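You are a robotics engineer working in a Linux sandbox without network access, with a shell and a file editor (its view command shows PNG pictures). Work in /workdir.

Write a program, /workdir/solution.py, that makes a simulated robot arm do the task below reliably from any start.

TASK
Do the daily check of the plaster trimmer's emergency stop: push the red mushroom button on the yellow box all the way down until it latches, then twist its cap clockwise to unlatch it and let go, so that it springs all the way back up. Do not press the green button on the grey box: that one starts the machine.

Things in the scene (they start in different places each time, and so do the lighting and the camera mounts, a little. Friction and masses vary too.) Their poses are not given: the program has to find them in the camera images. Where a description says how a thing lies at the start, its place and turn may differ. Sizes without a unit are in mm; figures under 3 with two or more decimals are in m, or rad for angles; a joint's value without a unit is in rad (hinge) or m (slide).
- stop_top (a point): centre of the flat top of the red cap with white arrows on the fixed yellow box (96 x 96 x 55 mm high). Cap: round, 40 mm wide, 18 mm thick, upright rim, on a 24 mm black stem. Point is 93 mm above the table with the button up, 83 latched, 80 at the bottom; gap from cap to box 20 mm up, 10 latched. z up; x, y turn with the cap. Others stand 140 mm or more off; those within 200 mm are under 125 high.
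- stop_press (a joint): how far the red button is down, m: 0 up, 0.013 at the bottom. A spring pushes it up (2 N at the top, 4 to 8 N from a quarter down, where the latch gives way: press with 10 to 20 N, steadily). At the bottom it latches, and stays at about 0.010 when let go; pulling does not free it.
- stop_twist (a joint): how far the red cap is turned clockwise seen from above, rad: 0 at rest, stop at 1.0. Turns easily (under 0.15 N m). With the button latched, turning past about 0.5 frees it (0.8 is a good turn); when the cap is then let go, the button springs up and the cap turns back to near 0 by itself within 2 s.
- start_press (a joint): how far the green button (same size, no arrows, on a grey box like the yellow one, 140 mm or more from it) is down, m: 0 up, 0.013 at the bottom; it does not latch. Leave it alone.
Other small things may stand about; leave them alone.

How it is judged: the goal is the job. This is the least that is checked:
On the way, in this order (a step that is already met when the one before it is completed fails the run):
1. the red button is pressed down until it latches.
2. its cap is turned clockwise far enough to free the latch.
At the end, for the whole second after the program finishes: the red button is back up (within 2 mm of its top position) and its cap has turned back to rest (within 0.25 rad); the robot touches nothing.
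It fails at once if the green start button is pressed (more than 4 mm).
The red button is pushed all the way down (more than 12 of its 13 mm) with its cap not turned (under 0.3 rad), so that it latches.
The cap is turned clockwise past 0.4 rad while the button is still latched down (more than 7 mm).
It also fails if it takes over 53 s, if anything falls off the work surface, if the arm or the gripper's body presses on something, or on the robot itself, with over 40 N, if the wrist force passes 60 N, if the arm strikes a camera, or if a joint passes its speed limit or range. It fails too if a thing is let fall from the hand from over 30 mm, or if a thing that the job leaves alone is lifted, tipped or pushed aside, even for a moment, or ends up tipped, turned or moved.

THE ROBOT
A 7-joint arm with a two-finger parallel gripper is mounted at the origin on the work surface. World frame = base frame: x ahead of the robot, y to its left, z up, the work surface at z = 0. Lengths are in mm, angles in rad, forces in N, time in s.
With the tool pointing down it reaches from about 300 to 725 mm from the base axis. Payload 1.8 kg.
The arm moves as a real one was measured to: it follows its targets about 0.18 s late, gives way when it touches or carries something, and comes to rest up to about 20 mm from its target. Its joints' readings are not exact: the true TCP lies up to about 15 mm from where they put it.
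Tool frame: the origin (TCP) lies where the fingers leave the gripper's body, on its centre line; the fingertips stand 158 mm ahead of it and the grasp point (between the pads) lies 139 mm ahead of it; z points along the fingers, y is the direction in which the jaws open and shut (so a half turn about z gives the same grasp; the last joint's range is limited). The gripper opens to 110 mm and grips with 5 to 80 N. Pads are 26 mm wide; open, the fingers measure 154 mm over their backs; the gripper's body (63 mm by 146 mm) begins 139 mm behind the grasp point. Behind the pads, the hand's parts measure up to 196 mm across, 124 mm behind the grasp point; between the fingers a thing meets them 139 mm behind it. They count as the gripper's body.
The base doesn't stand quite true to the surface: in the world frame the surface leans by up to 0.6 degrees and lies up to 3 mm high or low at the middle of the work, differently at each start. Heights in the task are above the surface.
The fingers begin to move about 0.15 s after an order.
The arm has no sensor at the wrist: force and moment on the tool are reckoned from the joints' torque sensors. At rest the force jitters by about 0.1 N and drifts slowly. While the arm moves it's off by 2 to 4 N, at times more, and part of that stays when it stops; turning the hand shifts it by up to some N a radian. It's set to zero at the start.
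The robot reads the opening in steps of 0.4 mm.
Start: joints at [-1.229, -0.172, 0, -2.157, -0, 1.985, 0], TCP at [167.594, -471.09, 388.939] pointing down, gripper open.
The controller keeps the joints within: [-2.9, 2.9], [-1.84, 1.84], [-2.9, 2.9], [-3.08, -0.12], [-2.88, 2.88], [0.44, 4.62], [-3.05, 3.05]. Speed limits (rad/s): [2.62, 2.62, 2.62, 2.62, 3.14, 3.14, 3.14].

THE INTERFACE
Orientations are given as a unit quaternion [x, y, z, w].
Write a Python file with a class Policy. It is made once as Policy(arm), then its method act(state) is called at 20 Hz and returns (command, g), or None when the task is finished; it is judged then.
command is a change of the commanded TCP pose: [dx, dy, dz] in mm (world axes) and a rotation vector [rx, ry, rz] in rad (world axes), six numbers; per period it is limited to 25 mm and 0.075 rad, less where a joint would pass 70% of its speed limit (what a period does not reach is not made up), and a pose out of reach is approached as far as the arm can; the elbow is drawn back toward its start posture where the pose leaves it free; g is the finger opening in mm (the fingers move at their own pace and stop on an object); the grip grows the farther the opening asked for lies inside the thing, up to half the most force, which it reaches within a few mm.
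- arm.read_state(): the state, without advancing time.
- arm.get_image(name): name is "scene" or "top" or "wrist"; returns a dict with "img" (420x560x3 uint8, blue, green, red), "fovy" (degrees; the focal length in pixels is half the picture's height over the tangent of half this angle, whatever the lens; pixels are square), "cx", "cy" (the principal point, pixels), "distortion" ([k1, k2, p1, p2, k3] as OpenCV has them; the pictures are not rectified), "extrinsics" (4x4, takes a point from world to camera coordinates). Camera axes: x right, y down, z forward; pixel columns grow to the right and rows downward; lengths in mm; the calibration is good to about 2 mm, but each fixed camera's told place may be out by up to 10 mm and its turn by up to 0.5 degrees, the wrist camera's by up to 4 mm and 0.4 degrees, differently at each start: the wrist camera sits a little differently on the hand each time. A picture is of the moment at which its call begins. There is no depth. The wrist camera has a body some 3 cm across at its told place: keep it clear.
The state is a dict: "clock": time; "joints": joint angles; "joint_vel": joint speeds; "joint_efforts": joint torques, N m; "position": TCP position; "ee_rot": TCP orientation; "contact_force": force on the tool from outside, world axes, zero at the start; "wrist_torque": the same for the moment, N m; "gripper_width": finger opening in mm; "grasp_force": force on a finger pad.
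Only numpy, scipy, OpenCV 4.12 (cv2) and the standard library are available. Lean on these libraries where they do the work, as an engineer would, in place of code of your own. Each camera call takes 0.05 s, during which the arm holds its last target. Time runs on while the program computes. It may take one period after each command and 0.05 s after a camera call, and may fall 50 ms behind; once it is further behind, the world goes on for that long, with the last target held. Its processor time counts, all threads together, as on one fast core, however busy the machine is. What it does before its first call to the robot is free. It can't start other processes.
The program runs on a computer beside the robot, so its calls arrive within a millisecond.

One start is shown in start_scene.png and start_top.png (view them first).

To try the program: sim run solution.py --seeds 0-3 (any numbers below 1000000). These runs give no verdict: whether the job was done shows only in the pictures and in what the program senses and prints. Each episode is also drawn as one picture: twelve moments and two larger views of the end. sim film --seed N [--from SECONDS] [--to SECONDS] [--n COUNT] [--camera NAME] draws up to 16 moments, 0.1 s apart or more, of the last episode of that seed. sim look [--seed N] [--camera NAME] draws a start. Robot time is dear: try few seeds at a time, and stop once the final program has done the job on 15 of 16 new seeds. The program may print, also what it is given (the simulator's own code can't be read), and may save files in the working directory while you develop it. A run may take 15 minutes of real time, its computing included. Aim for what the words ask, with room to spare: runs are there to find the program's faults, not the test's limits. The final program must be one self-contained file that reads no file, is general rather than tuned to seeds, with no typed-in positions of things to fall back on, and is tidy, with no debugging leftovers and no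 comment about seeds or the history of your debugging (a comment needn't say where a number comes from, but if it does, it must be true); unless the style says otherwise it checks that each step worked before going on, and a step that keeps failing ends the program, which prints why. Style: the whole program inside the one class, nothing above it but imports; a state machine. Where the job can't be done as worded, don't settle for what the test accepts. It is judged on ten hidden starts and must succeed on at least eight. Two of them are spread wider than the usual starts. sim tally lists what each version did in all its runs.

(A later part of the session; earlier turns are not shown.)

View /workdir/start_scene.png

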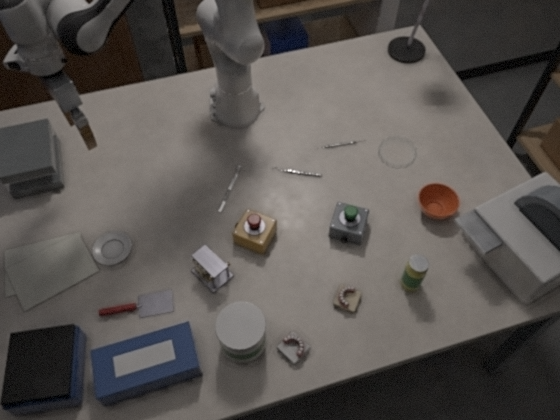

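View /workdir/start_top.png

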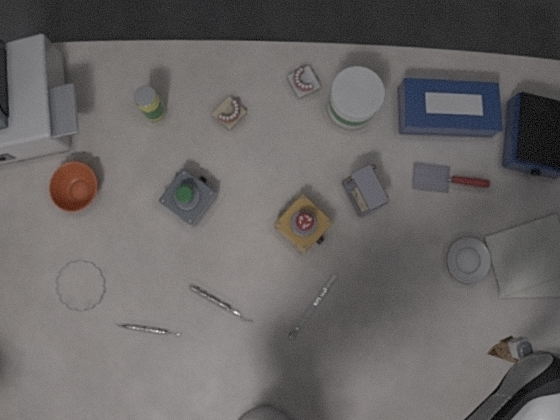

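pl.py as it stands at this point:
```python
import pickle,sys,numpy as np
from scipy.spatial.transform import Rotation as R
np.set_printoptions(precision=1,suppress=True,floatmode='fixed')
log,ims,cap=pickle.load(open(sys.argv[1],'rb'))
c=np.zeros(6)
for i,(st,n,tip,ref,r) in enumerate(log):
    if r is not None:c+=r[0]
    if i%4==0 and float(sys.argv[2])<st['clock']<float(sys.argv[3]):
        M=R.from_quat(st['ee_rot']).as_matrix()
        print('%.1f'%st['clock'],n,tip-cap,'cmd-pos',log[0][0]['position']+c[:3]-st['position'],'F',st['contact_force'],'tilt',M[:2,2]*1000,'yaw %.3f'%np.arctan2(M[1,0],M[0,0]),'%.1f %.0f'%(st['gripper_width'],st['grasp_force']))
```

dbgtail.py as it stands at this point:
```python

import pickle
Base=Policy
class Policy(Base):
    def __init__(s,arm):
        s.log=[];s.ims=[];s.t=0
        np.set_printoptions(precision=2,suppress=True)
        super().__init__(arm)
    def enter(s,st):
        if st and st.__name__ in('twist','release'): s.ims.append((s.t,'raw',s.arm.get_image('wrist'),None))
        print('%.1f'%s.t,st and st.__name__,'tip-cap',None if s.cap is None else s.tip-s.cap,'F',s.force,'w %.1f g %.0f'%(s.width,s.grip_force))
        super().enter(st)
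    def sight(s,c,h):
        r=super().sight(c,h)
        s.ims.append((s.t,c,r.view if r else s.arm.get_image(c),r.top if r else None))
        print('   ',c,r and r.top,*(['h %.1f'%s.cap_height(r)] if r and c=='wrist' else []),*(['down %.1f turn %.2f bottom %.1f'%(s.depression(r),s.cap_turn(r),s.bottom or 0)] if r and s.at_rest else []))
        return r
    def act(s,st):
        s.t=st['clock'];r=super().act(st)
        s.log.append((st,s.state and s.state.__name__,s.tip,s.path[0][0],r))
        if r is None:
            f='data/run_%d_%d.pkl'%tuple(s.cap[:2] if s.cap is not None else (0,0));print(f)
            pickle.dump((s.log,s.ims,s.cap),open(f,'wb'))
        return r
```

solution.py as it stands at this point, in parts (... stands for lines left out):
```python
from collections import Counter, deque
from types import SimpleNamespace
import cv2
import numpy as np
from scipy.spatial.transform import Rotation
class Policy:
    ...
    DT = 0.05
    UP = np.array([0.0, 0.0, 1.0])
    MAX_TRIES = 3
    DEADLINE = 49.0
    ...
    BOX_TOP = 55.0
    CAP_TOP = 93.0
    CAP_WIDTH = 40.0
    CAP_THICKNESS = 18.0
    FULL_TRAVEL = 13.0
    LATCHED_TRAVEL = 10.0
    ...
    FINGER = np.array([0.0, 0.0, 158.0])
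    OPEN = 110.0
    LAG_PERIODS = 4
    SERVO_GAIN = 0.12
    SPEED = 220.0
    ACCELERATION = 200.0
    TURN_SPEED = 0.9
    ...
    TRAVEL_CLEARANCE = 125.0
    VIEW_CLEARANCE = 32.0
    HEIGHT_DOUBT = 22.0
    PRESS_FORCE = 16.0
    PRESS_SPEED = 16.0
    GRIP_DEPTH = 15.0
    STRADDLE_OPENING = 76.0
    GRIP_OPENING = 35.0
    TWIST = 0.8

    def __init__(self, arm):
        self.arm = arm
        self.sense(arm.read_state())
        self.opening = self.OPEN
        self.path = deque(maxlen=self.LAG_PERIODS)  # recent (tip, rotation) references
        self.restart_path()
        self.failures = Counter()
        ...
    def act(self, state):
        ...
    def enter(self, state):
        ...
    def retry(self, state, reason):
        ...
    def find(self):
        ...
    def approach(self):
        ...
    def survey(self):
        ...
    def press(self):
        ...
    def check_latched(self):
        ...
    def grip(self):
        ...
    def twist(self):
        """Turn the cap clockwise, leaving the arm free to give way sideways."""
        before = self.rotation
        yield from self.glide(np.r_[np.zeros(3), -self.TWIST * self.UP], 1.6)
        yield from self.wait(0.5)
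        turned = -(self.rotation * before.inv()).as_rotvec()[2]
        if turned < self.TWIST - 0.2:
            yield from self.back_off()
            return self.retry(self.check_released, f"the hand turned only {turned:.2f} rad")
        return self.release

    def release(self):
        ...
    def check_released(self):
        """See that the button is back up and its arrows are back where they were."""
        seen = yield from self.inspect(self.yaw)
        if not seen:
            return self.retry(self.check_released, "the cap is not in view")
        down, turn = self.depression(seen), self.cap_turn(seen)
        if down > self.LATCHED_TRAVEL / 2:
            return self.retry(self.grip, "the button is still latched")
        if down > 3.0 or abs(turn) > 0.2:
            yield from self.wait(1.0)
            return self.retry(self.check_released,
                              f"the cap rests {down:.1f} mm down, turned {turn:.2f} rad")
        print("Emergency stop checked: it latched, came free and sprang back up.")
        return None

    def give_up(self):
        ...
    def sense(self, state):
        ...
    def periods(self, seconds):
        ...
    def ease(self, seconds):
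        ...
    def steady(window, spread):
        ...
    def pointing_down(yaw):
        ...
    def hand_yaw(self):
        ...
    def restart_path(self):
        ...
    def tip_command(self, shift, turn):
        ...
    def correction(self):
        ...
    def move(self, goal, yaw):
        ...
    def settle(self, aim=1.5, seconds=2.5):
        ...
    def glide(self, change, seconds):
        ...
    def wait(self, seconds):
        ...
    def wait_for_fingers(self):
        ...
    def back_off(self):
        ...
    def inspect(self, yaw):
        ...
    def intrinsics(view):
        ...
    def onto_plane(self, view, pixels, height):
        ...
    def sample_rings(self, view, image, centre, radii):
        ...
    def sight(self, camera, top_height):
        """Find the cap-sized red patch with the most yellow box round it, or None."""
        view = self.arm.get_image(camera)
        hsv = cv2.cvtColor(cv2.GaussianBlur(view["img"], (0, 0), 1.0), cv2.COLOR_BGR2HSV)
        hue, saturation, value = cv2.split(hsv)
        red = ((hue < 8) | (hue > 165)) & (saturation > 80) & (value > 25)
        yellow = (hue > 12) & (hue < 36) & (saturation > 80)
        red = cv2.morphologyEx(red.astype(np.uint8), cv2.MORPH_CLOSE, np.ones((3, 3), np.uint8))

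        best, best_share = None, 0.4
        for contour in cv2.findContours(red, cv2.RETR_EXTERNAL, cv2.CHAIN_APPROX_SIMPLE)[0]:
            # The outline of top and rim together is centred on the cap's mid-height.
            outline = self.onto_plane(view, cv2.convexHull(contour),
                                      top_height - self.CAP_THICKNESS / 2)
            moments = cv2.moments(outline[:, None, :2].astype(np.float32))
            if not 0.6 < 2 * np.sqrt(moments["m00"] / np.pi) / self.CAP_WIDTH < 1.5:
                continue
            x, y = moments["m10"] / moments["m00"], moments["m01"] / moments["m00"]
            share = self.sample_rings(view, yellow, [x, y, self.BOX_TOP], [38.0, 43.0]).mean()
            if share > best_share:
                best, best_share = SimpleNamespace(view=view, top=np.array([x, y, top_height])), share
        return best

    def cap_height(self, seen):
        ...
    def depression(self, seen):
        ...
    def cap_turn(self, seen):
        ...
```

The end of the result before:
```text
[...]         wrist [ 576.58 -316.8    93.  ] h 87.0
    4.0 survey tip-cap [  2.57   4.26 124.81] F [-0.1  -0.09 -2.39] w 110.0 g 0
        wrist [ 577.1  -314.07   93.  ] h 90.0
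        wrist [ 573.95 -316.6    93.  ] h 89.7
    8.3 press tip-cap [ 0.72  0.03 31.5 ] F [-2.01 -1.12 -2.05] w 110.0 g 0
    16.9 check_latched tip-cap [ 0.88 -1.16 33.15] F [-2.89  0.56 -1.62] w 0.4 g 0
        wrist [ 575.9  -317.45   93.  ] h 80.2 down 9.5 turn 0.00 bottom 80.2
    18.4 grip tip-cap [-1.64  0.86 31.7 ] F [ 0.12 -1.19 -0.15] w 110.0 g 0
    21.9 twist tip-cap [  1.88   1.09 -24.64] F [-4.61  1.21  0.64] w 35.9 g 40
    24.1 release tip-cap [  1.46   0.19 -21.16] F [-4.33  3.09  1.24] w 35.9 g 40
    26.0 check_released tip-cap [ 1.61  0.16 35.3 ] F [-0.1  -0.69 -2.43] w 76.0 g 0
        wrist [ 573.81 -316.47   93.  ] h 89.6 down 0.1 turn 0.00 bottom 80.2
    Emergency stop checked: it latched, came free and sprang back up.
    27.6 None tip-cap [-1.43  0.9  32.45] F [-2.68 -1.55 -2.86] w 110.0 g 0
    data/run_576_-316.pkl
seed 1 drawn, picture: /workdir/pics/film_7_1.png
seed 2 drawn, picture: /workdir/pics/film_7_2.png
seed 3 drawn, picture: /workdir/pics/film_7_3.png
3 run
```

```bash
cd /workdir; python3 pl.py data/run_576_-316.pkl 13 26; cat > mo.py <<'E'
import pickle,sys,numpy as np,cv2
rows=[]
for f in sys.argv[1:]:
    log,ims,cap=pickle.load(open(f,'rb'))
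    rows.append(np.hstack([cv2.resize(v['img'][160:320,170:340],None,fx=1.8,fy=1.8) for t,n,v,p in ims[-5:]]))
cv2.imwrite('pics/m.png',np.vstack(rows))
E
python3 mo.py data/run_575_-218.pkl data/run_485_215.pkl data/run_576_-316.pkl
```

View /workdir/pics/m.png

View /workdir/pics/film_7_3.png

```text
13.1 press [ 0.2  0.2 -4.4] cmd-pos [  0.5  -1.3 -14.5] F [-3.3  1.0  1.4] tilt [ 2.1 -0.7] yaw -0.094 0.4 2
13.2 press [ 0.3  0.2 -8.7] cmd-pos [  0.3  -1.3 -13.4] F [-3.0 -0.2  1.9] tilt [ 1.2 -0.0] yaw -0.094 0.4 2
13.4 press [  0.3   0.2 -11.6] cmd-pos [ -0.0  -1.3 -13.7] F [-3.2  0.6  2.5] tilt [0.2 0.6] yaw -0.094 0.4 3
13.7 press [  0.4   0.2 -12.1] cmd-pos [ -0.2  -1.3 -16.4] F [-3.0  1.5  4.7] tilt [0.4 0.5] yaw -0.094 0.4 4
13.8 press [  0.4   0.2 -12.2] cmd-pos [ -0.3  -1.4 -19.4] F [-3.7  1.6  6.9] tilt [0.6 0.4] yaw -0.094 0.4 5
14.1 press [  0.4   0.2 -12.4] cmd-pos [ -0.5  -1.4 -22.2] F [-4.3  2.2  9.0] tilt [0.9 0.2] yaw -0.094 0.4 6
14.2 press [  0.4   0.1 -12.6] cmd-pos [ -0.6  -1.5 -24.2] F [-4.7  2.6 10.5] tilt [1.1 0.1] yaw -0.094 0.4 6
14.4 press [  0.4   0.1 -12.6] cmd-pos [ -0.7  -1.6 -25.6] F [-4.9  2.6 11.5] tilt [ 1.2 -0.0] yaw -0.094 0.4 7
14.7 press [  0.4   0.1 -12.7] cmd-pos [ -0.8  -1.6 -26.6] F [-5.3  2.8 12.2] tilt [ 1.3 -0.1] yaw -0.094 0.4 7
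14.8 press [  0.4   0.1 -12.7] cmd-pos [ -0.9  -1.7 -27.3] F [-5.4  2.9 12.7] tilt [ 1.3 -0.1] yaw -0.094 0.4 8
15.1 press [  0.4   0.1 -12.8] cmd-pos [ -1.0  -1.7 -26.2] F [-5.6  2.9 12.9] tilt [ 1.3 -0.2] yaw -0.094 0.4 8
15.2 press [  0.4   0.1 -12.8] cmd-pos [ -1.0  -1.8 -17.2] F [-5.5  2.9 13.0] tilt [ 1.3 -0.2] yaw -0.094 0.4 8
15.4 press [  0.6   0.0 -12.3] cmd-pos [-1.0 -1.7 -5.5] F [-5.3  2.4  8.0] tilt [ 1.8 -0.6] yaw -0.094 0.4 5
15.7 press [  0.7  -0.1 -11.8] cmd-pos [-1.1 -1.7  3.0] F [-4.6  2.5  3.0] tilt [ 2.4 -1.2] yaw -0.094 0.4 3
15.8 press [  1.1  -0.4 -10.1] cmd-pos [-1.2 -1.6  3.5] F [-3.8  1.8  2.4] tilt [ 4.1 -2.5] yaw -0.094 0.4 2
16.1 press [ 1.5 -0.8 -8.2] cmd-pos [-1.3 -1.3  7.0] F [-1.4 -0.2 -0.1] tilt [ 6.0 -3.8] yaw -0.094 0.4 1
16.2 press [ 1.8 -1.1 -7.6] cmd-pos [-1.7 -1.0 17.2] F [-1.8 -0.7 -1.2] tilt [ 6.8 -4.4] yaw -0.094 0.4 0
16.4 press [ 3.2 -3.5 -2.1] cmd-pos [-3.3  1.7 26.1] F [-2.8 -1.0 -1.5] tilt [10.1 -7.3] yaw -0.095 0.4 0
16.6 press [ 2.5 -3.3 12.1] cmd-pos [-4.0  3.0 24.7] F [-3.3 -0.6 -2.7] tilt [ 6.0 -5.9] yaw -0.095 0.4 0
16.9 press [ 1.4 -1.9 27.8] cmd-pos [-3.9  2.6 14.6] F [-2.8 -0.6 -3.7] tilt [ 3.4 -4.6] yaw -0.094 0.4 0
17.1 check_latched [ 0.5 -0.5 36.0] cmd-pos [-3.2  1.7  5.0] F [-1.9  0.6 -1.6] tilt [ 2.6 -3.1] yaw -0.094 0.4 0
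17.2 check_latched [-0.1  0.1 36.3] cmd-pos [-2.7  1.2  2.5] F [-0.8  0.8 -1.5] tilt [ 1.2 -1.5] yaw -0.094 46.1 0
17.4 check_latched [-0.3  0.3 36.3] cmd-pos [-2.4  0.9  0.5] F [-1.2  0.9 -1.0] tilt [ 0.8 -0.8] yaw -0.095 107.4 0
17.6 check_latched [-0.3  0.3 36.3] cmd-pos [-2.2  0.7 -1.5] F [-1.1  0.9 -1.0] tilt [ 0.9 -0.5] yaw -0.094 110.0 0
17.9 check_latched [-0.6  0.4 35.3] cmd-pos [-1.8  0.6 -2.3] F [-1.0  1.6 -1.0] tilt [-0.4  0.3] yaw -0.094 110.0 0
18.1 check_latched [-1.2  0.6 33.2] cmd-pos [-1.3  0.5 -1.2] F [-1.5 -0.2 -1.2] tilt [-3.1  1.9] yaw -0.094 110.0 0
18.2 check_latched [-1.6  0.8 31.9] cmd-pos [-1.2  0.4  0.0] F [-0.4 -1.2 -0.3] tilt [-4.9  2.9] yaw -0.094 110.0 0
18.5 grip [-1.6  0.9 31.7] cmd-pos [-0.8  0.2 -1.8] F [ 0.1 -1.4 -0.2] tilt [-5.1  3.0] yaw -0.094 110.0 0
18.7 grip [-1.8  1.0 31.1] cmd-pos [-0.4  0.0 -9.3] F [-0.5 -0.5 -0.2] tilt [-5.9  3.5] yaw -0.094 79.4 0
18.9 grip [-3.4  1.9 25.8] cmd-pos [  0.6  -0.6 -17.2] F [-1.0 -0.6 -1.0] tilt [-12.9   7.5] yaw -0.094 76.0 0
19.1 grip [-2.9  1.8 13.7] cmd-pos [  0.7  -0.9 -20.0] F [-1.7 -0.2 -1.1] tilt [-12.5   7.7] yaw -0.094 76.0 0
19.3 grip [-1.2  1.1 -2.6] cmd-pos [  0.1  -0.7 -16.3] F [-1.6 -0.4 -0.4] tilt [-6.8  5.1] yaw -0.094 76.0 0
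19.5 grip [ -0.4   0.7 -16.7] cmd-pos [-0.1 -0.6 -9.5] F [-1.5 -1.4 -2.8] tilt [-3.2  3.5] yaw -0.094 76.0 0
19.7 grip [ -0.2   0.5 -25.2] cmd-pos [-0.1 -0.6 -1.9] F [-1.2 -0.1 -0.9] tilt [-1.4  2.6] yaw -0.094 76.0 0
19.9 grip [  0.0   0.3 -27.1] cmd-pos [-0.2 -0.5  1.1] F [-0.8  0.1 -0.5] tilt [-0.6  2.0] yaw -0.094 76.0 0
20.1 grip [  0.4   0.1 -27.0] cmd-pos [-0.5 -0.4  2.1] F [-1.4  0.6 -0.7] tilt [0.4 1.3] yaw -0.094 76.0 0
20.3 grip [  0.4   0.1 -27.0] cmd-pos [-0.7 -0.4  3.2] F [-1.6  0.6 -0.6] tilt [0.3 1.2] yaw -0.094 76.0 0
20.5 grip [  0.4   0.1 -27.0] cmd-pos [-0.9 -0.4  4.3] F [-1.6  0.6 -0.9] tilt [0.3 1.0] yaw -0.094 76.0 0
20.7 grip [  0.3   0.0 -27.0] cmd-pos [-1.0 -0.3  5.4] F [-1.7  0.6 -0.7] tilt [0.2 0.9] yaw -0.094 76.0 0
20.9 grip [  0.3   0.0 -27.0] cmd-pos [-1.1 -0.2  6.5] F [-1.6  0.6 -0.8] tilt [0.1 0.8] yaw -0.094 76.0 0
21.1 grip [  0.3  -0.0 -26.9] cmd-pos [-1.3 -0.2  7.4] F [-1.8  0.5 -0.9] tilt [0.2 0.6] yaw -0.094 76.0 0
21.3 grip [  0.6  -0.2 -26.1] cmd-pos [-1.6 -0.0  7.4] F [-1.9 -0.0 -0.1] tilt [ 1.3 -0.1] yaw -0.094 76.0 0
21.5 grip [  1.0  -0.4 -25.0] cmd-pos [-1.9  0.2  6.6] F [-1.3 -0.5 -0.9] tilt [ 2.7 -1.0] yaw -0.094 76.0 0
21.7 grip [  1.1  -0.5 -24.6] cmd-pos [-2.0  0.2  6.1] F [-1.5 -0.6 -0.9] tilt [ 3.2 -1.4] yaw -0.094 66.9 0
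21.9 grip [  1.8   1.0 -24.6] cmd-pos [-2.5 -0.9  6.2] F [-3.8  2.9  0.3] tilt [4.2 0.9] yaw -0.095 36.3 37
22.1 twist [  1.9   1.0 -24.6] cmd-pos [-2.5 -1.0  6.2] F [-4.2  1.7  0.3] tilt [4.2 0.9] yaw -0.095 35.9 40
22.4 twist [  1.8   1.0 -24.6] cmd-pos [-2.4 -0.9  6.2] F [-4.2  2.1  1.0] tilt [4.5 1.5] yaw -0.103 35.9 40
22.6 twist [  1.8   0.9 -24.6] cmd-pos [-2.5 -1.0  6.2] F [-4.4  1.5 -0.0] tilt [3.9 0.4] yaw -0.177 35.9 40
22.8 twist [  1.7   0.8 -24.6] cmd-pos [-2.7 -1.3  6.2] F [-2.3  1.5  0.1] tilt [ 2.5 -2.4] yaw -0.296 35.9 40
22.9 twist [  1.8   0.6 -24.1] cmd-pos [-2.8 -1.5  5.7] F [-2.6  2.9  1.8] tilt [ 1.7 -5.0] yaw -0.439 35.9 40
23.1 twist [  1.7   0.4 -22.1] cmd-pos [-2.7 -1.8  3.6] F [-4.4  3.9  1.2] tilt [ 1.7 -7.5] yaw -0.584 35.9 40
23.4 twist [  1.6   0.3 -21.2] cmd-pos [-2.7 -1.9  2.8] F [-3.0  1.5  1.2] tilt [ 1.4 -9.4] yaw -0.714 35.9 40
23.6 twist [  1.5   0.2 -21.2] cmd-pos [-2.7 -2.0  2.7] F [-4.2  2.4 -0.0] tilt [  0.9 -10.4] yaw -0.809 35.9 40
23.8 twist [  1.5   0.2 -21.2] cmd-pos [-2.7 -2.0  2.7] F [-4.0  3.3  0.6] tilt [  0.8 -10.6] yaw -0.852 35.9 40
23.9 twist [  1.5   0.2 -21.2] cmd-pos [-2.7 -2.0  2.7] F [-4.5  3.2  1.3] tilt [  0.8 -10.6] yaw -0.860 35.9 40
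24.2 release [  1.5   0.2 -21.2] cmd-pos [-2.7 -2.0  2.7] F [-4.6  3.2  1.2] tilt [  0.8 -10.6] yaw -0.862 35.9 40
24.4 release [  1.3  -0.2 -21.1] cmd-pos [-2.5 -1.6  2.7] F [-1.9  1.6 -1.8] tilt [  0.9 -10.7] yaw -0.864 61.6 0
24.6 release [  1.0  -0.8 -21.1] cmd-pos [-2.2 -1.1  3.7] F [-0.8  0.4 -1.5] tilt [  0.9 -10.8] yaw -0.867 75.6 0
24.8 release [  0.8  -1.1 -21.1] cmd-pos [-1.9 -0.8 10.6] F [-0.8  0.2 -2.0] tilt [  0.9 -10.7] yaw -0.868 76.0 0
25.0 release [  1.1  -1.8 -19.6] cmd-pos [-1.7 -0.3 22.1] F [-1.0  1.2 -2.5] tilt [  3.1 -11.6] yaw -0.868 76.0 0
25.2 release [ 4.4 -3.0 -9.8] cmd-pos [-3.6  0.5 28.4] F [-1.5  0.4 -2.2] tilt [ 13.7 -14.5] yaw -0.869 76.0 0
25.4 release [ 4.2 -1.9  7.3] cmd-pos [-4.3  0.2 25.3] F [-1.4 -0.5 -2.0] tilt [11.9 -9.3] yaw -0.869 76.0 0
25.6 release [ 2.8 -0.8 24.0] cmd-pos [-4.0 -0.2 16.4] F [-0.3 -1.2 -3.3] tilt [ 7.9 -3.5] yaw -0.869 76.0 0
25.8 release [ 1.9 -0.2 33.7] cmd-pos [-3.5 -0.4  7.7] F [-0.6 -0.5 -1.4] tilt [5.3 0.4] yaw -0.870 76.0 0
```

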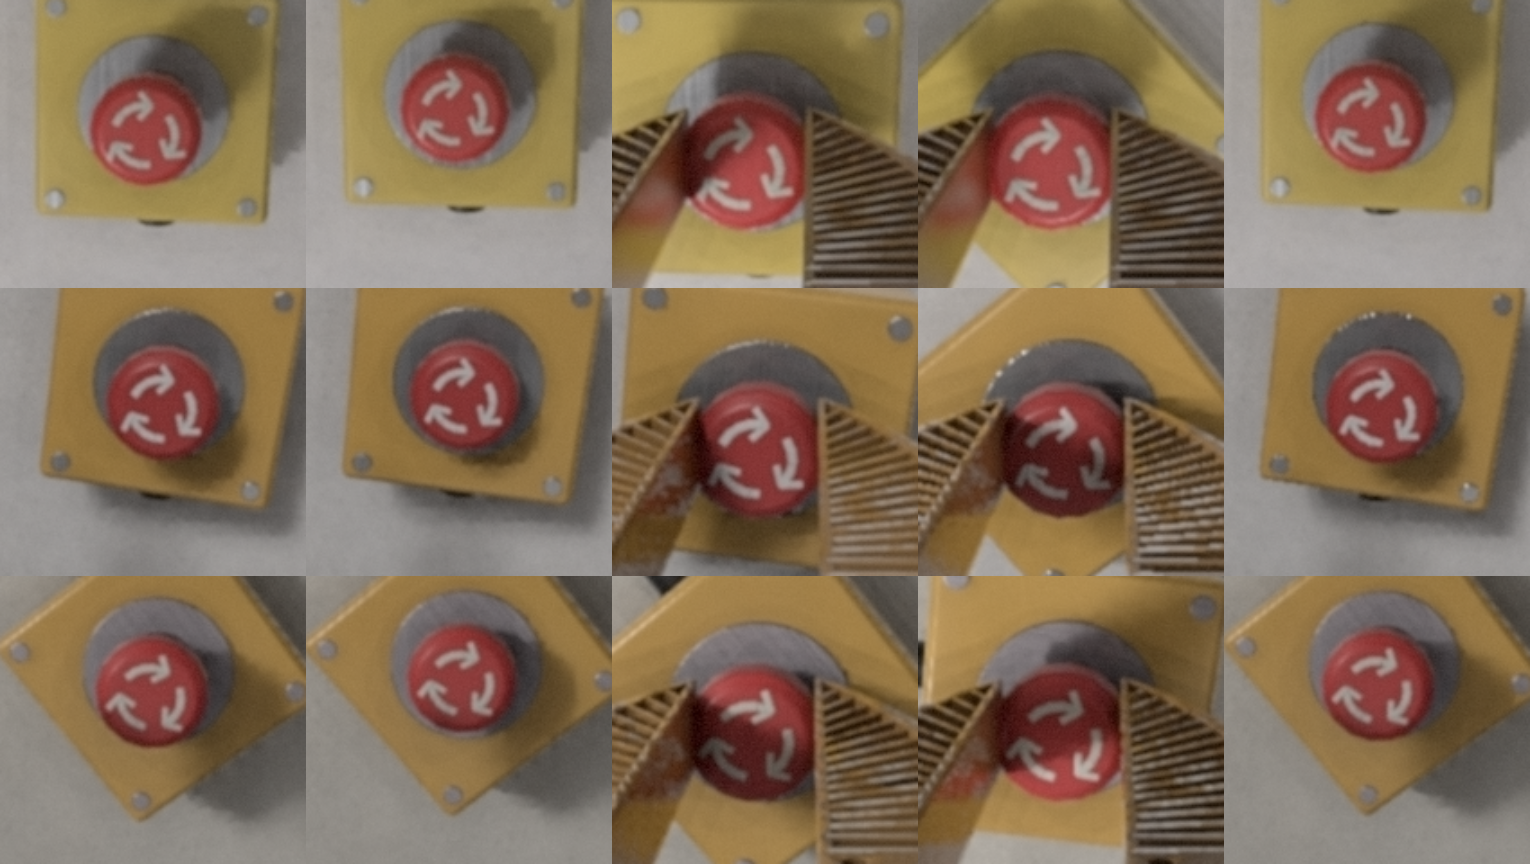

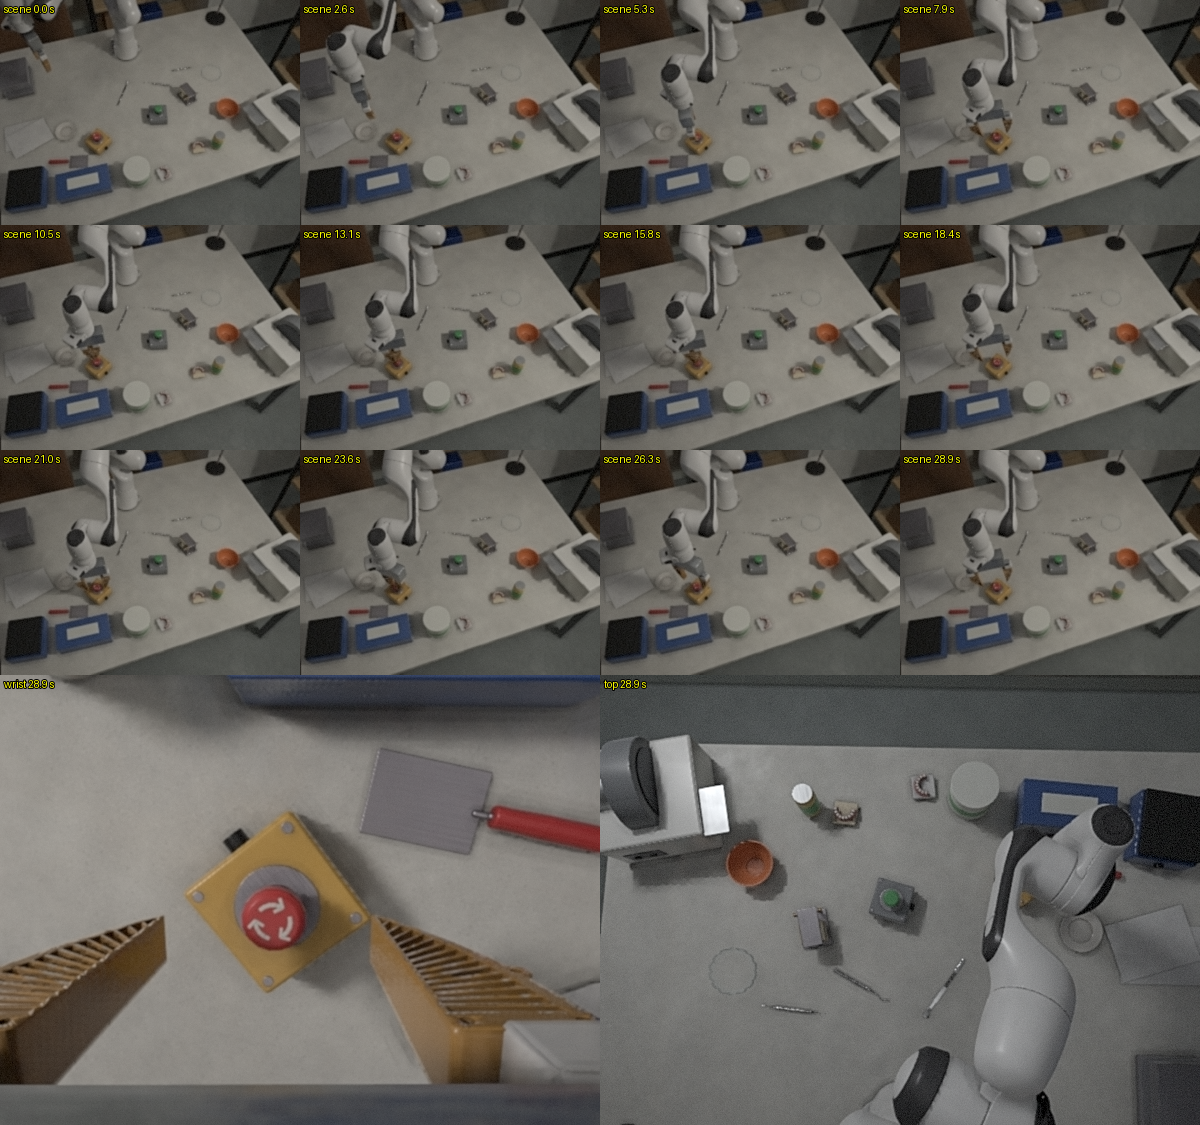

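```bash
cd /workdir; mkdir -p looks; for i in $(seq 10 39); do for c in top scene; do sim look --seed $i --camera $c >/dev/null && mv pics/look_$i.png looks/${c}_$i.png; done; done
cat > off.py <<'E'
import pickle,glob,numpy as np,cv2
src=open('solution.py').read().replace("SimpleNamespace(view=view,","SimpleNamespace(view=view,share=share,px=contour.mean(0)[0],size=2*np.sqrt(moments['m00']/np.pi),")
exec(src);P=Policy.__new__(Policy)
d=pickle.load(open(glob.glob('data/start*')[0],'rb'));T=[]
for c in('top','scene'):
    out=[]
    for i in range(10,40):
        v=dict(d[c],img=cv2.imread(f'looks/{c}_{i}.png'));P.arm=SimpleNamespace(get_image=lambda n:v)
        r=P.sight(c,93.);out.append('%d:'%i+('%.2f/%.0f(%d,%d)'%(r.share,r.size,*r.top[:2]) if r else 'NONE'))
        T.append(cv2.resize(cv2.getRectSubPix(v['img'],(64,64),tuple(r.px)) if r else v['img'],(150,150)))
    print(c,*out)
cv2.imwrite('pics/m.png',np.vstack([np.hstack(T[i:i+10]) for i in range(0,60,10)]))
for f in ('575_-218','485_215','576_-316'):
    log,ims,cap=pickle.load(open(f'data/run_{f}.pkl','rb'))
    P.at_rest=SimpleNamespace(view=ims[-5][2],top=ims[-5][3])
    for t,n,v,p in ims[-3:-1]:
        c=P.onto_plane(v,[[247,251]],84)[0];b=P.sample_rings(P.at_rest.view,P.at_rest.view['img'][...,1],P.at_rest.top,np.arange(6.,16));best=(0,0)
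        for dx in np.arange(-5,5,.5):
            for dy in np.arange(-5,5,.5):
                a=P.sample_rings(v,v['img'][...,1],c+[dx,dy,0],np.arange(6.,16));m=cv2.matchTemplate(np.hstack([a,a]),b,5);best=max(best,(m.max(),(m.argmax()*np.pi/60+.5)%(2*np.pi/3)-.5))
        print(f,np.round(best,2))
    L=[(Rotation.from_quat(s['ee_rot']).as_euler('xyz')[2],tip[2]) for s,n,tip,_,_ in log if n=='twist'];L=np.array(L);print(np.round((L-L[0])[14:28].T,2))
E
python3 off.py
```

View /workdir/pics/m.png

```text
mv: cannot stat 'pics/look_10.png': No such file or directory
mv: cannot stat 'pics/look_10.png': No such file or directory
mv: cannot stat 'pics/look_11.png': No such file or directory
mv: cannot stat 'pics/look_11.png': No such file or directory
mv: cannot stat 'pics/look_12.png': No such file or directory
mv: cannot stat 'pics/look_12.png': No such file or directory
mv: cannot stat 'pics/look_13.png': No such file or directory
mv: cannot stat 'pics/look_13.png': No such file or directory
mv: cannot stat 'pics/look_14.png': No such file or directory
mv: cannot stat 'pics/look_14.png': No such file or directory
mv: cannot stat 'pics/look_15.png': No such file or directory
mv: cannot stat 'pics/look_16.png': No such file or directory
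mv: cannot stat 'pics/look_17.png': No such file or directory
mv: cannot stat 'pics/look_18.png': No such file or directory
mv: cannot stat 'pics/look_19.png': No such file or directory
mv: cannot stat 'pics/look_20.png': No such file or directory
mv: cannot stat 'pics/look_21.png': No such file or directory
mv: cannot stat 'pics/look_22.png': No such file or directory
mv: cannot stat 'pics/look_23.png': No such file or directory
mv: cannot stat 'pics/look_24.png': No such file or directory
mv: cannot stat 'pics/look_25.png': No such file or directory
mv: cannot stat 'pics/look_26.png': No such file or directory
mv: cannot stat 'pics/look_27.png': No such file or directory
mv: cannot stat 'pics/look_28.png': No such file or directory
mv: cannot stat 'pics/look_29.png': No such file or directory
mv: cannot stat 'pics/look_30.png': No such file or directory
mv: cannot stat 'pics/look_31.png': No such file or directory
mv: cannot stat 'pics/look_32.png': No such file or directory
mv: cannot stat 'pics/look_33.png': No such file or directory
mv: cannot stat 'pics/look_34.png': No such file or directory
mv: cannot stat 'pics/look_35.png': No such file or directory
mv: cannot stat 'pics/look_36.png': No such file or directory
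mv: cannot stat 'pics/look_37.png': No such file or directory
mv: cannot stat 'pics/look_38.png': No such file or directory
mv: cannot stat 'pics/look_39.png': No such file or directory
[ WARN:0@0.148] global loadsave.cpp:275 findDecoder imread_('looks/top_10.png'): can't open/read file: check file path/integrity
Traceback (most recent call last):
  File "/workdir/off.py", line 9, in <module>
    r=P.sight(c,93.);out.append('%d:'%i+('%.2f/%.0f(%d,%d)'%(r.share,r.size,*r.top[:2]) if r else 'NONE'))
  File "<string>", line 376, in sight
cv2.error: OpenCV(4.12.0) /io/opencv/modules/imgproc/src/smooth.dispatch.cpp:618: error: (-215:Assertion failed) !_src.empty() in function 'GaussianBlur'
```

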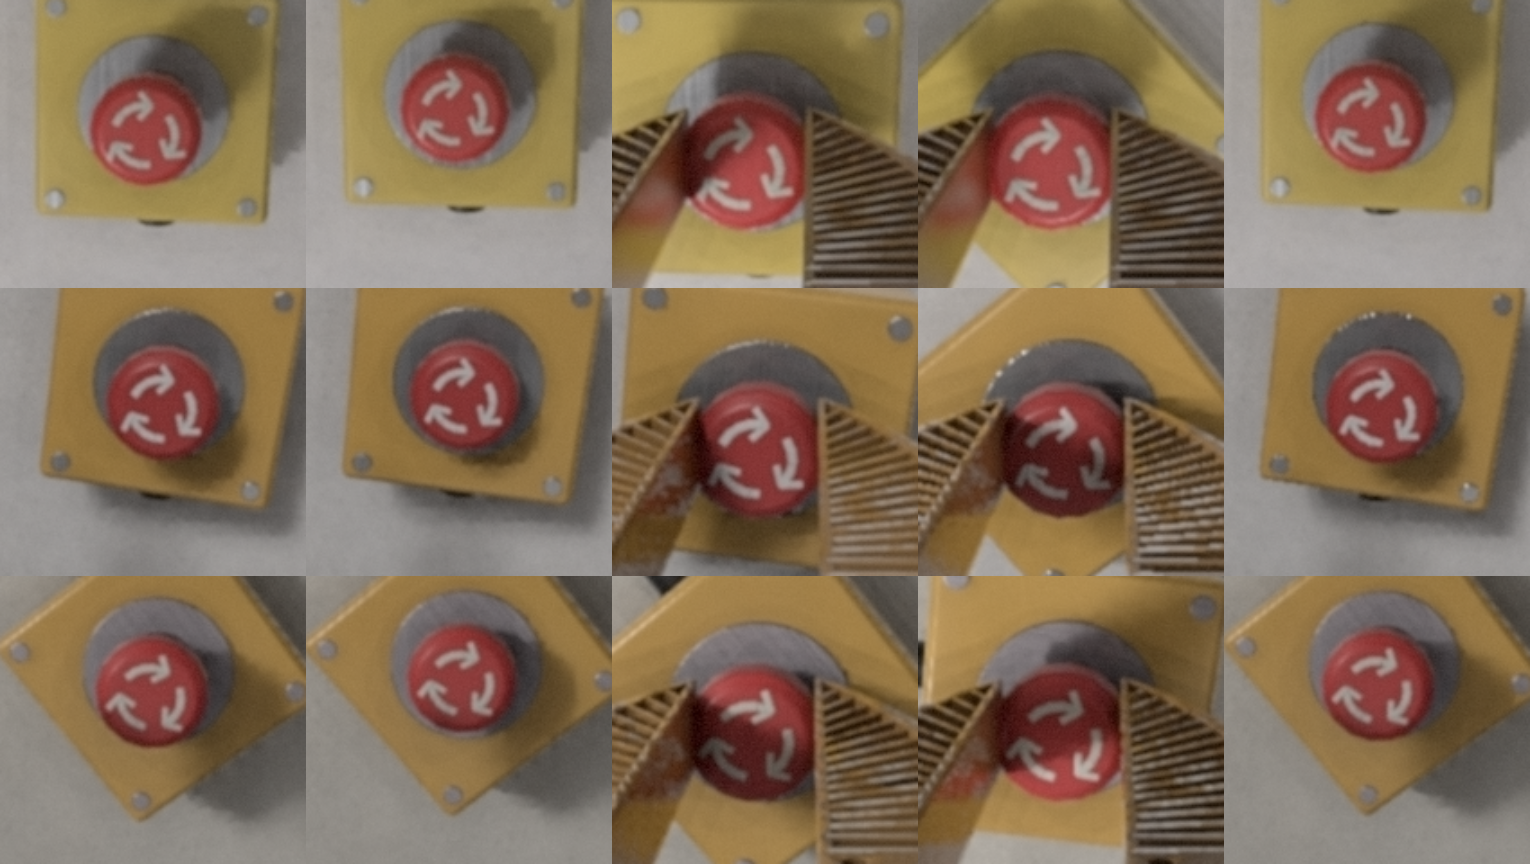

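```bash
cd /workdir; ls -tr pics looks | tr '\n' ' '; sim look --seed 40 --camera top
```

```text
looks: scene_15.png top_16.png top_17.png top_18.png top_19.png top_20.png top_21.png top_22.png top_23.png top_24.png top_25.png top_26.png top_27.png top_28.png top_29.png top_30.png top_31.png top_32.png top_33.png top_34.png top_35.png top_36.png top_37.png top_38.png top_39.png  pics: look_1.png look_2.png look_3.png film_2_0.png film_4_0.png film_4_1.png part_0_1.png film_7_1.png film_7_2.png film_7_3.png m.png look_4.png look_5.png look_6.png look_7.png look_8.png look_9.png look_10.png look_11.png look_12.png look_13.png look_14.png look_40.png look_41.png look_42.png look_43.png look_44.png look_45.png look_46.png look_47.png look_48.png look_49.png look_50.png look_51.png look_52.png look_53.png look_54.png look_55.png look_56.png look_57.png look_58.png look_59.png look_60.png look_61.png look_62.png look_63.png picture: /workdir/pics/look_64.png
```

```bash
cd /workdir; for f in looks/*; do n=${f##*_}; mv $f pics/look_$n; done
for i in $(seq 10 39); do mv pics/look_$((2*i-16)).png looks/top_$i.png; mv pics/look_$((2*i-15)).png looks/scene_$i.png; done; python3 off.py
```

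View /workdir/pics/m.png

```text
top 10:0.98/31(476,58) 11:0.99/36(467,120) 12:1.00/34(655,263) 13:0.94/35(621,-90) 14:1.00/36(537,-164) 15:0.92/31(525,190) 16:0.98/37(546,91) 17:0.99/37(645,219) 18:1.00/36(635,124) 19:0.97/35(579,-205) 20:1.00/39(568,280) 21:0.99/30(610,-7) 22:1.00/34(523,66) 23:1.00/36(627,305) 24:0.59/26(475,246) 25:0.95/28(566,-133) 26:0.91/37(532,-329) 27:1.00/37(688,80) 28:1.00/34(560,-218) 29:0.97/37(436,217) 30:1.00/35(422,-85) 31:1.00/38(631,46) 32:1.00/36(529,120) 33:1.00/39(599,53) 34:0.97/33(424,215) 35:0.95/35(621,106) 36:0.95/34(563,-149) 37:1.00/41(630,182) 38:0.99/33(470,202) 39:1.00/32(566,-97)
scene 10:NONE 11:0.83/40(469,149) 12:0.86/39(648,278) 13:0.89/40(614,-76) 14:0.84/40(489,-164) 15:0.83/41(487,210) 16:0.86/39(533,124) 17:0.40/36(621,252) 18:0.88/34(603,166) 19:0.90/39(580,-211) 20:0.84/42(510,272) 21:0.85/41(600,-19) 22:0.84/37(512,105) 23:0.86/40(634,335) 24:0.84/41(454,287) 25:0.85/42(540,-117) 26:0.84/40(533,-300) 27:0.86/42(675,115) 28:0.86/42(590,-212) 29:0.80/46(446,267) 30:0.83/42(441,-83) 31:0.90/37(640,58) 32:0.83/42(475,139) 33:NONE 34:0.83/42(371,223) 35:0.86/41(609,115) 36:0.86/42(580,-167) 37:0.83/37(647,205) 38:0.81/46(435,248) 39:0.86/40(576,-105)
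575_-218 [0.83 0.  ]
575_-218 [0.96 0.79]
[[-0.17 -0.2  -0.24 -0.27 -0.31 -0.34 -0.38 -0.42 -0.45 -0.49 -0.52 -0.56
  -0.59 -0.62]
 [ 0.04  0.04  0.06  0.12  0.33  0.63  1.02  1.52  2.07  2.56  2.93  3.16
   3.25  3.26]]
485_215 [0.94 0.  ]
485_215 [0.84 0.79]
[[-0.19 -0.23 -0.26 -0.3  -0.33 -0.37 -0.41 -0.44 -0.48 -0.52 -0.55 -0.58
  -0.62 -0.65]
 [-0.   -0.    0.    0.14  0.39  0.71  1.1   1.57  2.06  2.47  2.75  2.91
   2.96  2.96]]
576_-316 [0.77 0.  ]
576_-316 [0.8  0.79]
[[-0.17 -0.2  -0.24 -0.27 -0.31 -0.34 -0.38 -0.42 -0.45 -0.49 -0.52 -0.56
  -0.59 -0.62]
 [ 0.04  0.05  0.07  0.11  0.27  0.51  0.91  1.44  2.03  2.58  3.01  3.29
   3.4   3.42]]
```

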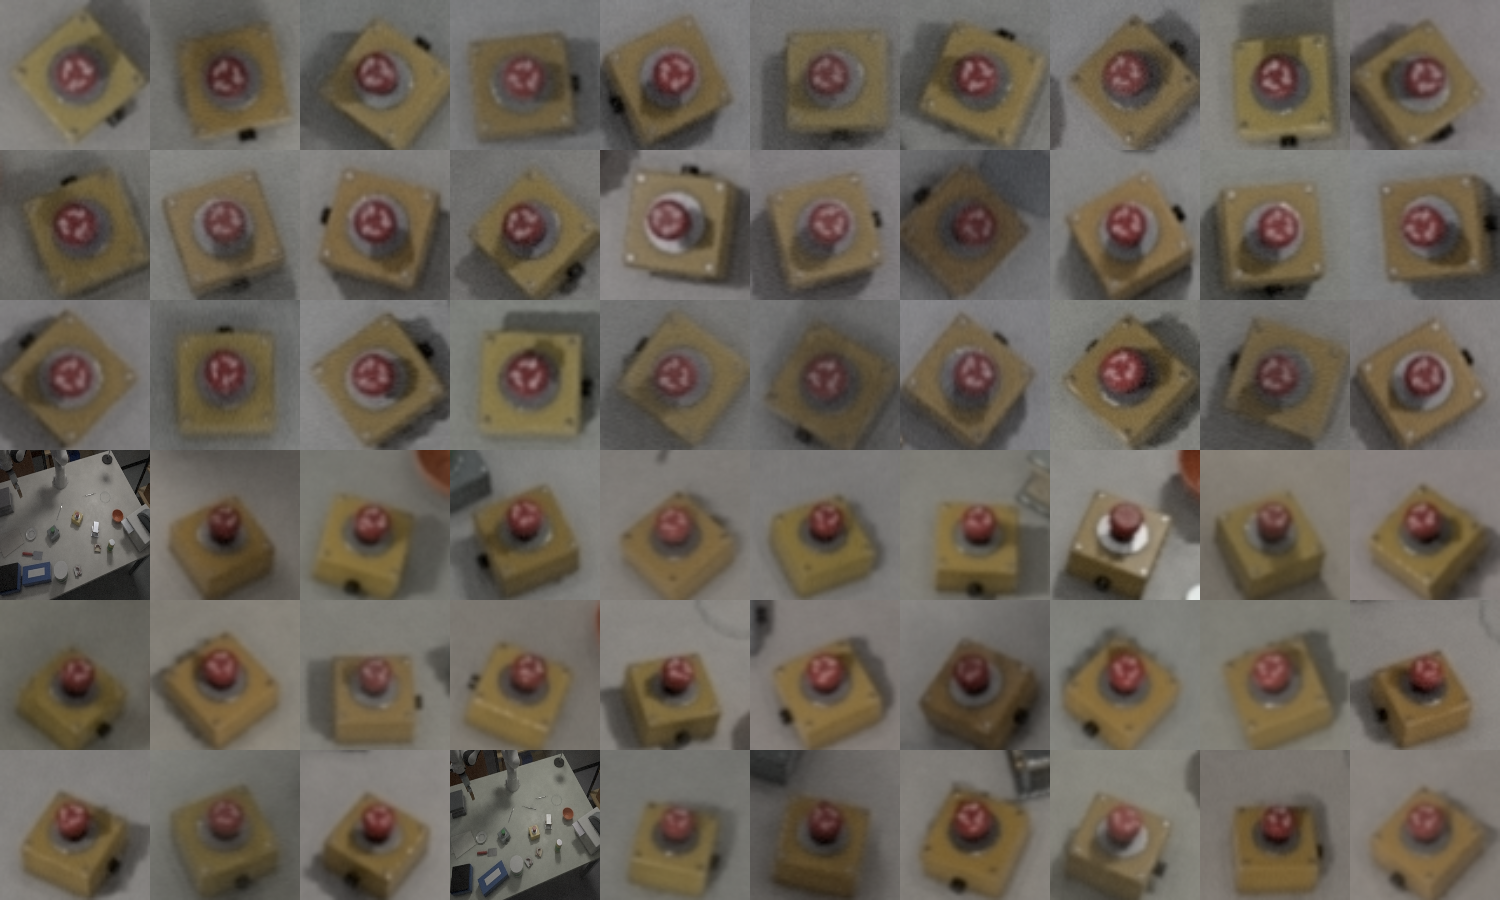

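```bash
cd /workdir; cat > ed.py <<'E'
s=open('solution.py').read()
def rep(a,b,n=1):
    global s
    assert s.count(a)==n,(a,s.count(a)); s=s.replace(a,b)
rep("(saturation > 80) & (value > 25)","(saturation > 62) & (value > 25)")
rep("(hue < 36) & (saturation > 80)","(hue < 38) & (saturation > 50)")
rep("    TWIST = 0.8\n","    TWIST = 0.8\n    LEAN = 6.0\n")
rep('''        """Turn the cap clockwise, leaving the arm free to give way sideways."""
''','''        """Turn the cap clockwise, leaning on it lightly so the spring cannot lift the hand."""
        yield from self.glide(np.r_[-self.LEAN * self.UP, np.zeros(3)], 0.3)
''')
rep("down > 3.0 or","down > 2.0 or")
open('solution.py','w').write(s)
E
python3 ed.py; python3 off.py | head -2
sed -i "s|^            f='data/run|            L=np.array([(a['clock'],Rotation.from_quat(a['ee_rot']).as_euler('xyz')[2],t[2]) for a,n,t,_,_ in s.log if n=='twist']);print('rise at .4/end',len(L) and np.interp([.4,1],np.maximum.accumulate(L[0,1]-L[:,1]),L[:,2]-L[0,2]))\n&|" dbgtail.py
cat solution.py dbgtail.py > dbg.py; sim run dbg.py --seeds 12,24,30
```

```text
top 10:1.00/38(477,58) 11:1.00/39(466,120) 12:1.00/37(655,262) 13:1.00/39(619,-89) 14:1.00/41(538,-165) 15:1.00/36(526,189) 16:1.00/39(546,90) 17:1.00/40(644,218) 18:1.00/39(634,123) 19:1.00/38(578,-204) 20:1.00/41(568,279) 21:1.00/37(611,-8) 22:1.00/38(523,67) 23:1.00/38(627,305) 24:1.00/36(479,251) 25:1.00/36(567,-136) 26:1.00/39(532,-329) 27:1.00/39(687,80) 28:1.00/39(561,-219) 29:1.00/40(436,217) 30:1.00/39(422,-85) 31:1.00/40(630,46) 32:1.00/40(530,120) 33:1.00/41(598,53) 34:1.00/38(424,216) 35:1.00/39(620,106) 36:1.00/38(563,-149) 37:1.00/43(629,182) 38:1.00/37(470,201) 39:1.00/37(567,-97)
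scene 10:0.86/35(405,58) 11:0.83/41(469,148) 12:0.85/40(649,277) 13:0.88/40(615,-76) 14:0.82/42(491,-164) 15:0.83/42(488,210) 16:0.85/40(534,124) 17:0.84/38(620,253) 18:0.88/35(603,166) 19:0.90/40(580,-211) 20:0.83/43(511,271) 21:0.85/42(600,-19) 22:0.84/39(513,105) 23:0.85/41(635,335) 24:0.84/43(455,287) 25:0.84/43(540,-118) 26:0.83/42(534,-300) 27:0.85/43(675,115) 28:0.85/43(591,-212) 29:0.80/46(447,267) 30:0.82/43(441,-83) 31:0.90/38(640,58) 32:0.83/43(476,139) 33:NONE 34:0.83/44(371,223) 35:0.85/42(609,114) 36:0.85/43(580,-167) 37:0.85/39(648,204) 38:0.81/47(435,248) 39:0.85/41(577,-105)
seed 12: ran (32.15 s, 0.05 s of it while the program computed)
  peaks (forces smoothed over 0.04 s; joint_speed as a share of its limit): {'wrist_N': 14.89, 'joint_speed': 0.43}
  printed:
    0.0 find tip-cap None F [0. 0. 0.] w 110.4 g 0
        top [645.58 272.19  93.  ]
    0.0 approach tip-cap [-478.22 -742.59  133.07] F [0. 0. 0.] w 110.4 g 0
        wrist [655.18 258.97  93.  ] h 91.5
    5.5 survey tip-cap [ -5.66   9.92 124.72] F [-1.96 -0.34  0.35] w 110.0 g 0
        wrist [653.1  260.88  93.  ] h 95.6
        wrist [651.64 257.76  93.  ] h 95.7
    9.9 press tip-cap [ 2.57  0.34 31.21] F [ 0.09 -1.31  0.44] w 110.0 g 0
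    19.6 check_latched tip-cap [ 2.42  0.87 32.  ] F [-0.82 -0.01 -0.45] w 0.4 g 0
        wrist [653.32 258.54  93.  ] h 85.2 down 10.5 turn 0.00 bottom 84.2
    21.1 grip tip-cap [-1.22 -0.47 31.86] F [ 0.85  0.54 -1.06] w 110.0 g 0
    24.9 twist tip-cap [  0.64   1.88 -20.64] F [-1.37 -1.44  0.13] w 36.3 g 40
    27.4 release tip-cap [  0.92   1.26 -20.11] F [-4.27  0.34  3.36] w 36.3 g 40
    29.3 check_released tip-cap [ 1.2   0.4  35.57] F [-1.01 -0.09 -0.12] w 76.0 g 0
        wrist [651.62 257.61  93.  ] h 95.8 down -0.1 turn 0.00 bottom 84.2
    Emergency stop checked: it latched, came free and sprang back up.
    30.8 None tip-cap [-1.65 -0.64 32.36] F [-0.52  0.25 -0.16] w 110.0 g 0
    rise at .4/end [0.11 0.54]
    data/run_653_258.pkl
seed 24: ran (33.56 s, 0.06 s of it while the program computed)
  peaks (forces smoothed over 0.04 s; joint_speed as a share of its limit): {'wrist_N': 16.5, 'joint_speed': 0.45}
  printed:
    0.0 find tip-cap None F [0. 0. 0.] w 110.4 g 0
        top [458.21 289.87  93.  ]
    0.0 approach tip-cap [-290.84 -760.27  133.05] F [0. 0. 0.] w 110.4 g 0
        wrist [481.31 272.54  93.  ] h 87.4
    5.3 survey tip-cap [-22.9   17.56 124.96] F [-1.22 -0.1   0.2 ] w 110.0 g 0
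        wrist [478.44 274.83  93.  ] h 95.6
        wrist [473.21 274.69  93.  ] h 93.3
    10.4 press tip-cap [ 6.15  0.62 32.23] F [ 0.71 -2.01  0.54] w 110.0 g 0
    20.2 check_latched tip-cap [ 0.84 -0.73 30.31] F [ 1.63 -3.28 -0.  ] w 0.4 g 0
        wrist [475.   275.95  93.  ] h 82.7 down 10.6 turn 0.00 bottom 85.1
    21.7 grip tip-cap [-1.51 -1.03 31.69] F [ 1.1  -3.24 -1.19] w 110.0 g 0
    26.0 twist tip-cap [  0.03   2.33 -19.62] F [ 2.2  -2.01  1.41] w 35.9 g 40
    28.4 release tip-cap [  0.36   1.87 -19.26] F [-2.57 -1.64  4.17] w 35.9 g 40
    30.3 check_released tip-cap [-1.57 -0.95 35.9 ] F [ 0.1  -2.77 -0.79] w 76.0 g 0
        wrist [473.25 274.77  93.  ] h 93.2 down 0.1 turn 0.00 bottom 85.1
    Emergency stop checked: it latched, came free and sprang back up.
    32.2 None tip-cap [ 0.11 -0.73 32.18] F [ 1.84 -1.76  0.44] w 110.0 g 0
    rise at .4/end [0.07 0.36]
    data/run_475_272.pkl
seed 30: ran (29.55 s)
  peaks (forces smoothed over 0.04 s; joint_speed as a share of its limit): {'wrist_N': 17.1, 'joint_speed': 0.43}
  printed:
    0.0 find tip-cap None F [0. 0. 0.] w 110.4 g 0
        top [418.79 -80.58  93.  ]
    0.0 approach tip-cap [-251.43 -389.83  133.07] F [0. 0. 0.] w 110.4 g 0
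        wrist [429.8  -85.81  93.  ] h 85.6
    4.1 survey tip-cap [-11.15   9.84 125.19] F [-0.17  1.26 -0.6 ] w 110.0 g 0
        wrist [429.57 -83.08  93.  ] h 87.3
        wrist [427.41 -86.07  93.  ] h 87.8
    8.4 press tip-cap [ 1.01  0.11 31.09] F [-1.55 -1.53  1.18] w 110.0 g 0
    16.0 check_latched tip-cap [ 1.89  0.57 32.61] F [-0.92 -1.88 -1.62] w 0.4 g 0
        wrist [429.29 -86.24  93.  ] h 75.1 down 12.7 turn 0.00 bottom 80.4
    17.4 grip tip-cap [-1.95  0.94 31.73] F [-2.16 -1.79  0.57] w 110.0 g 0
    22.1 twist tip-cap [  0.67   0.94 -25.02] F [-0.17 -0.82 -0.56] w 36.3 g 40
    24.6 release tip-cap [  0.59   0.85 -24.97] F [-2.98  1.62  3.19] w 36.3 g 40
    26.6 check_released tip-cap [-3.3  -1.69 35.32] F [-1.23  0.31 -1.08] w 76.0 g 0
        wrist [427.34 -86.05  93.  ] h 86.9 down 0.9 turn 0.00 bottom 80.4
    Emergency stop checked: it latched, came free and sprang back up.
    28.2 None tip-cap [-0.61  1.36 31.87] F [-2.77 -2.56  0.58] w 110.0 g 0
    rise at .4/end [-0.    0.05]
    data/run_429_-85.pkl
seed 12 drawn, picture: /workdir/pics/film_10_12.png
seed 24 drawn, picture: /workdir/pics/film_10_24.png
seed 30 drawn, picture: /workdir/pics/film_10_30.png
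3 run
```

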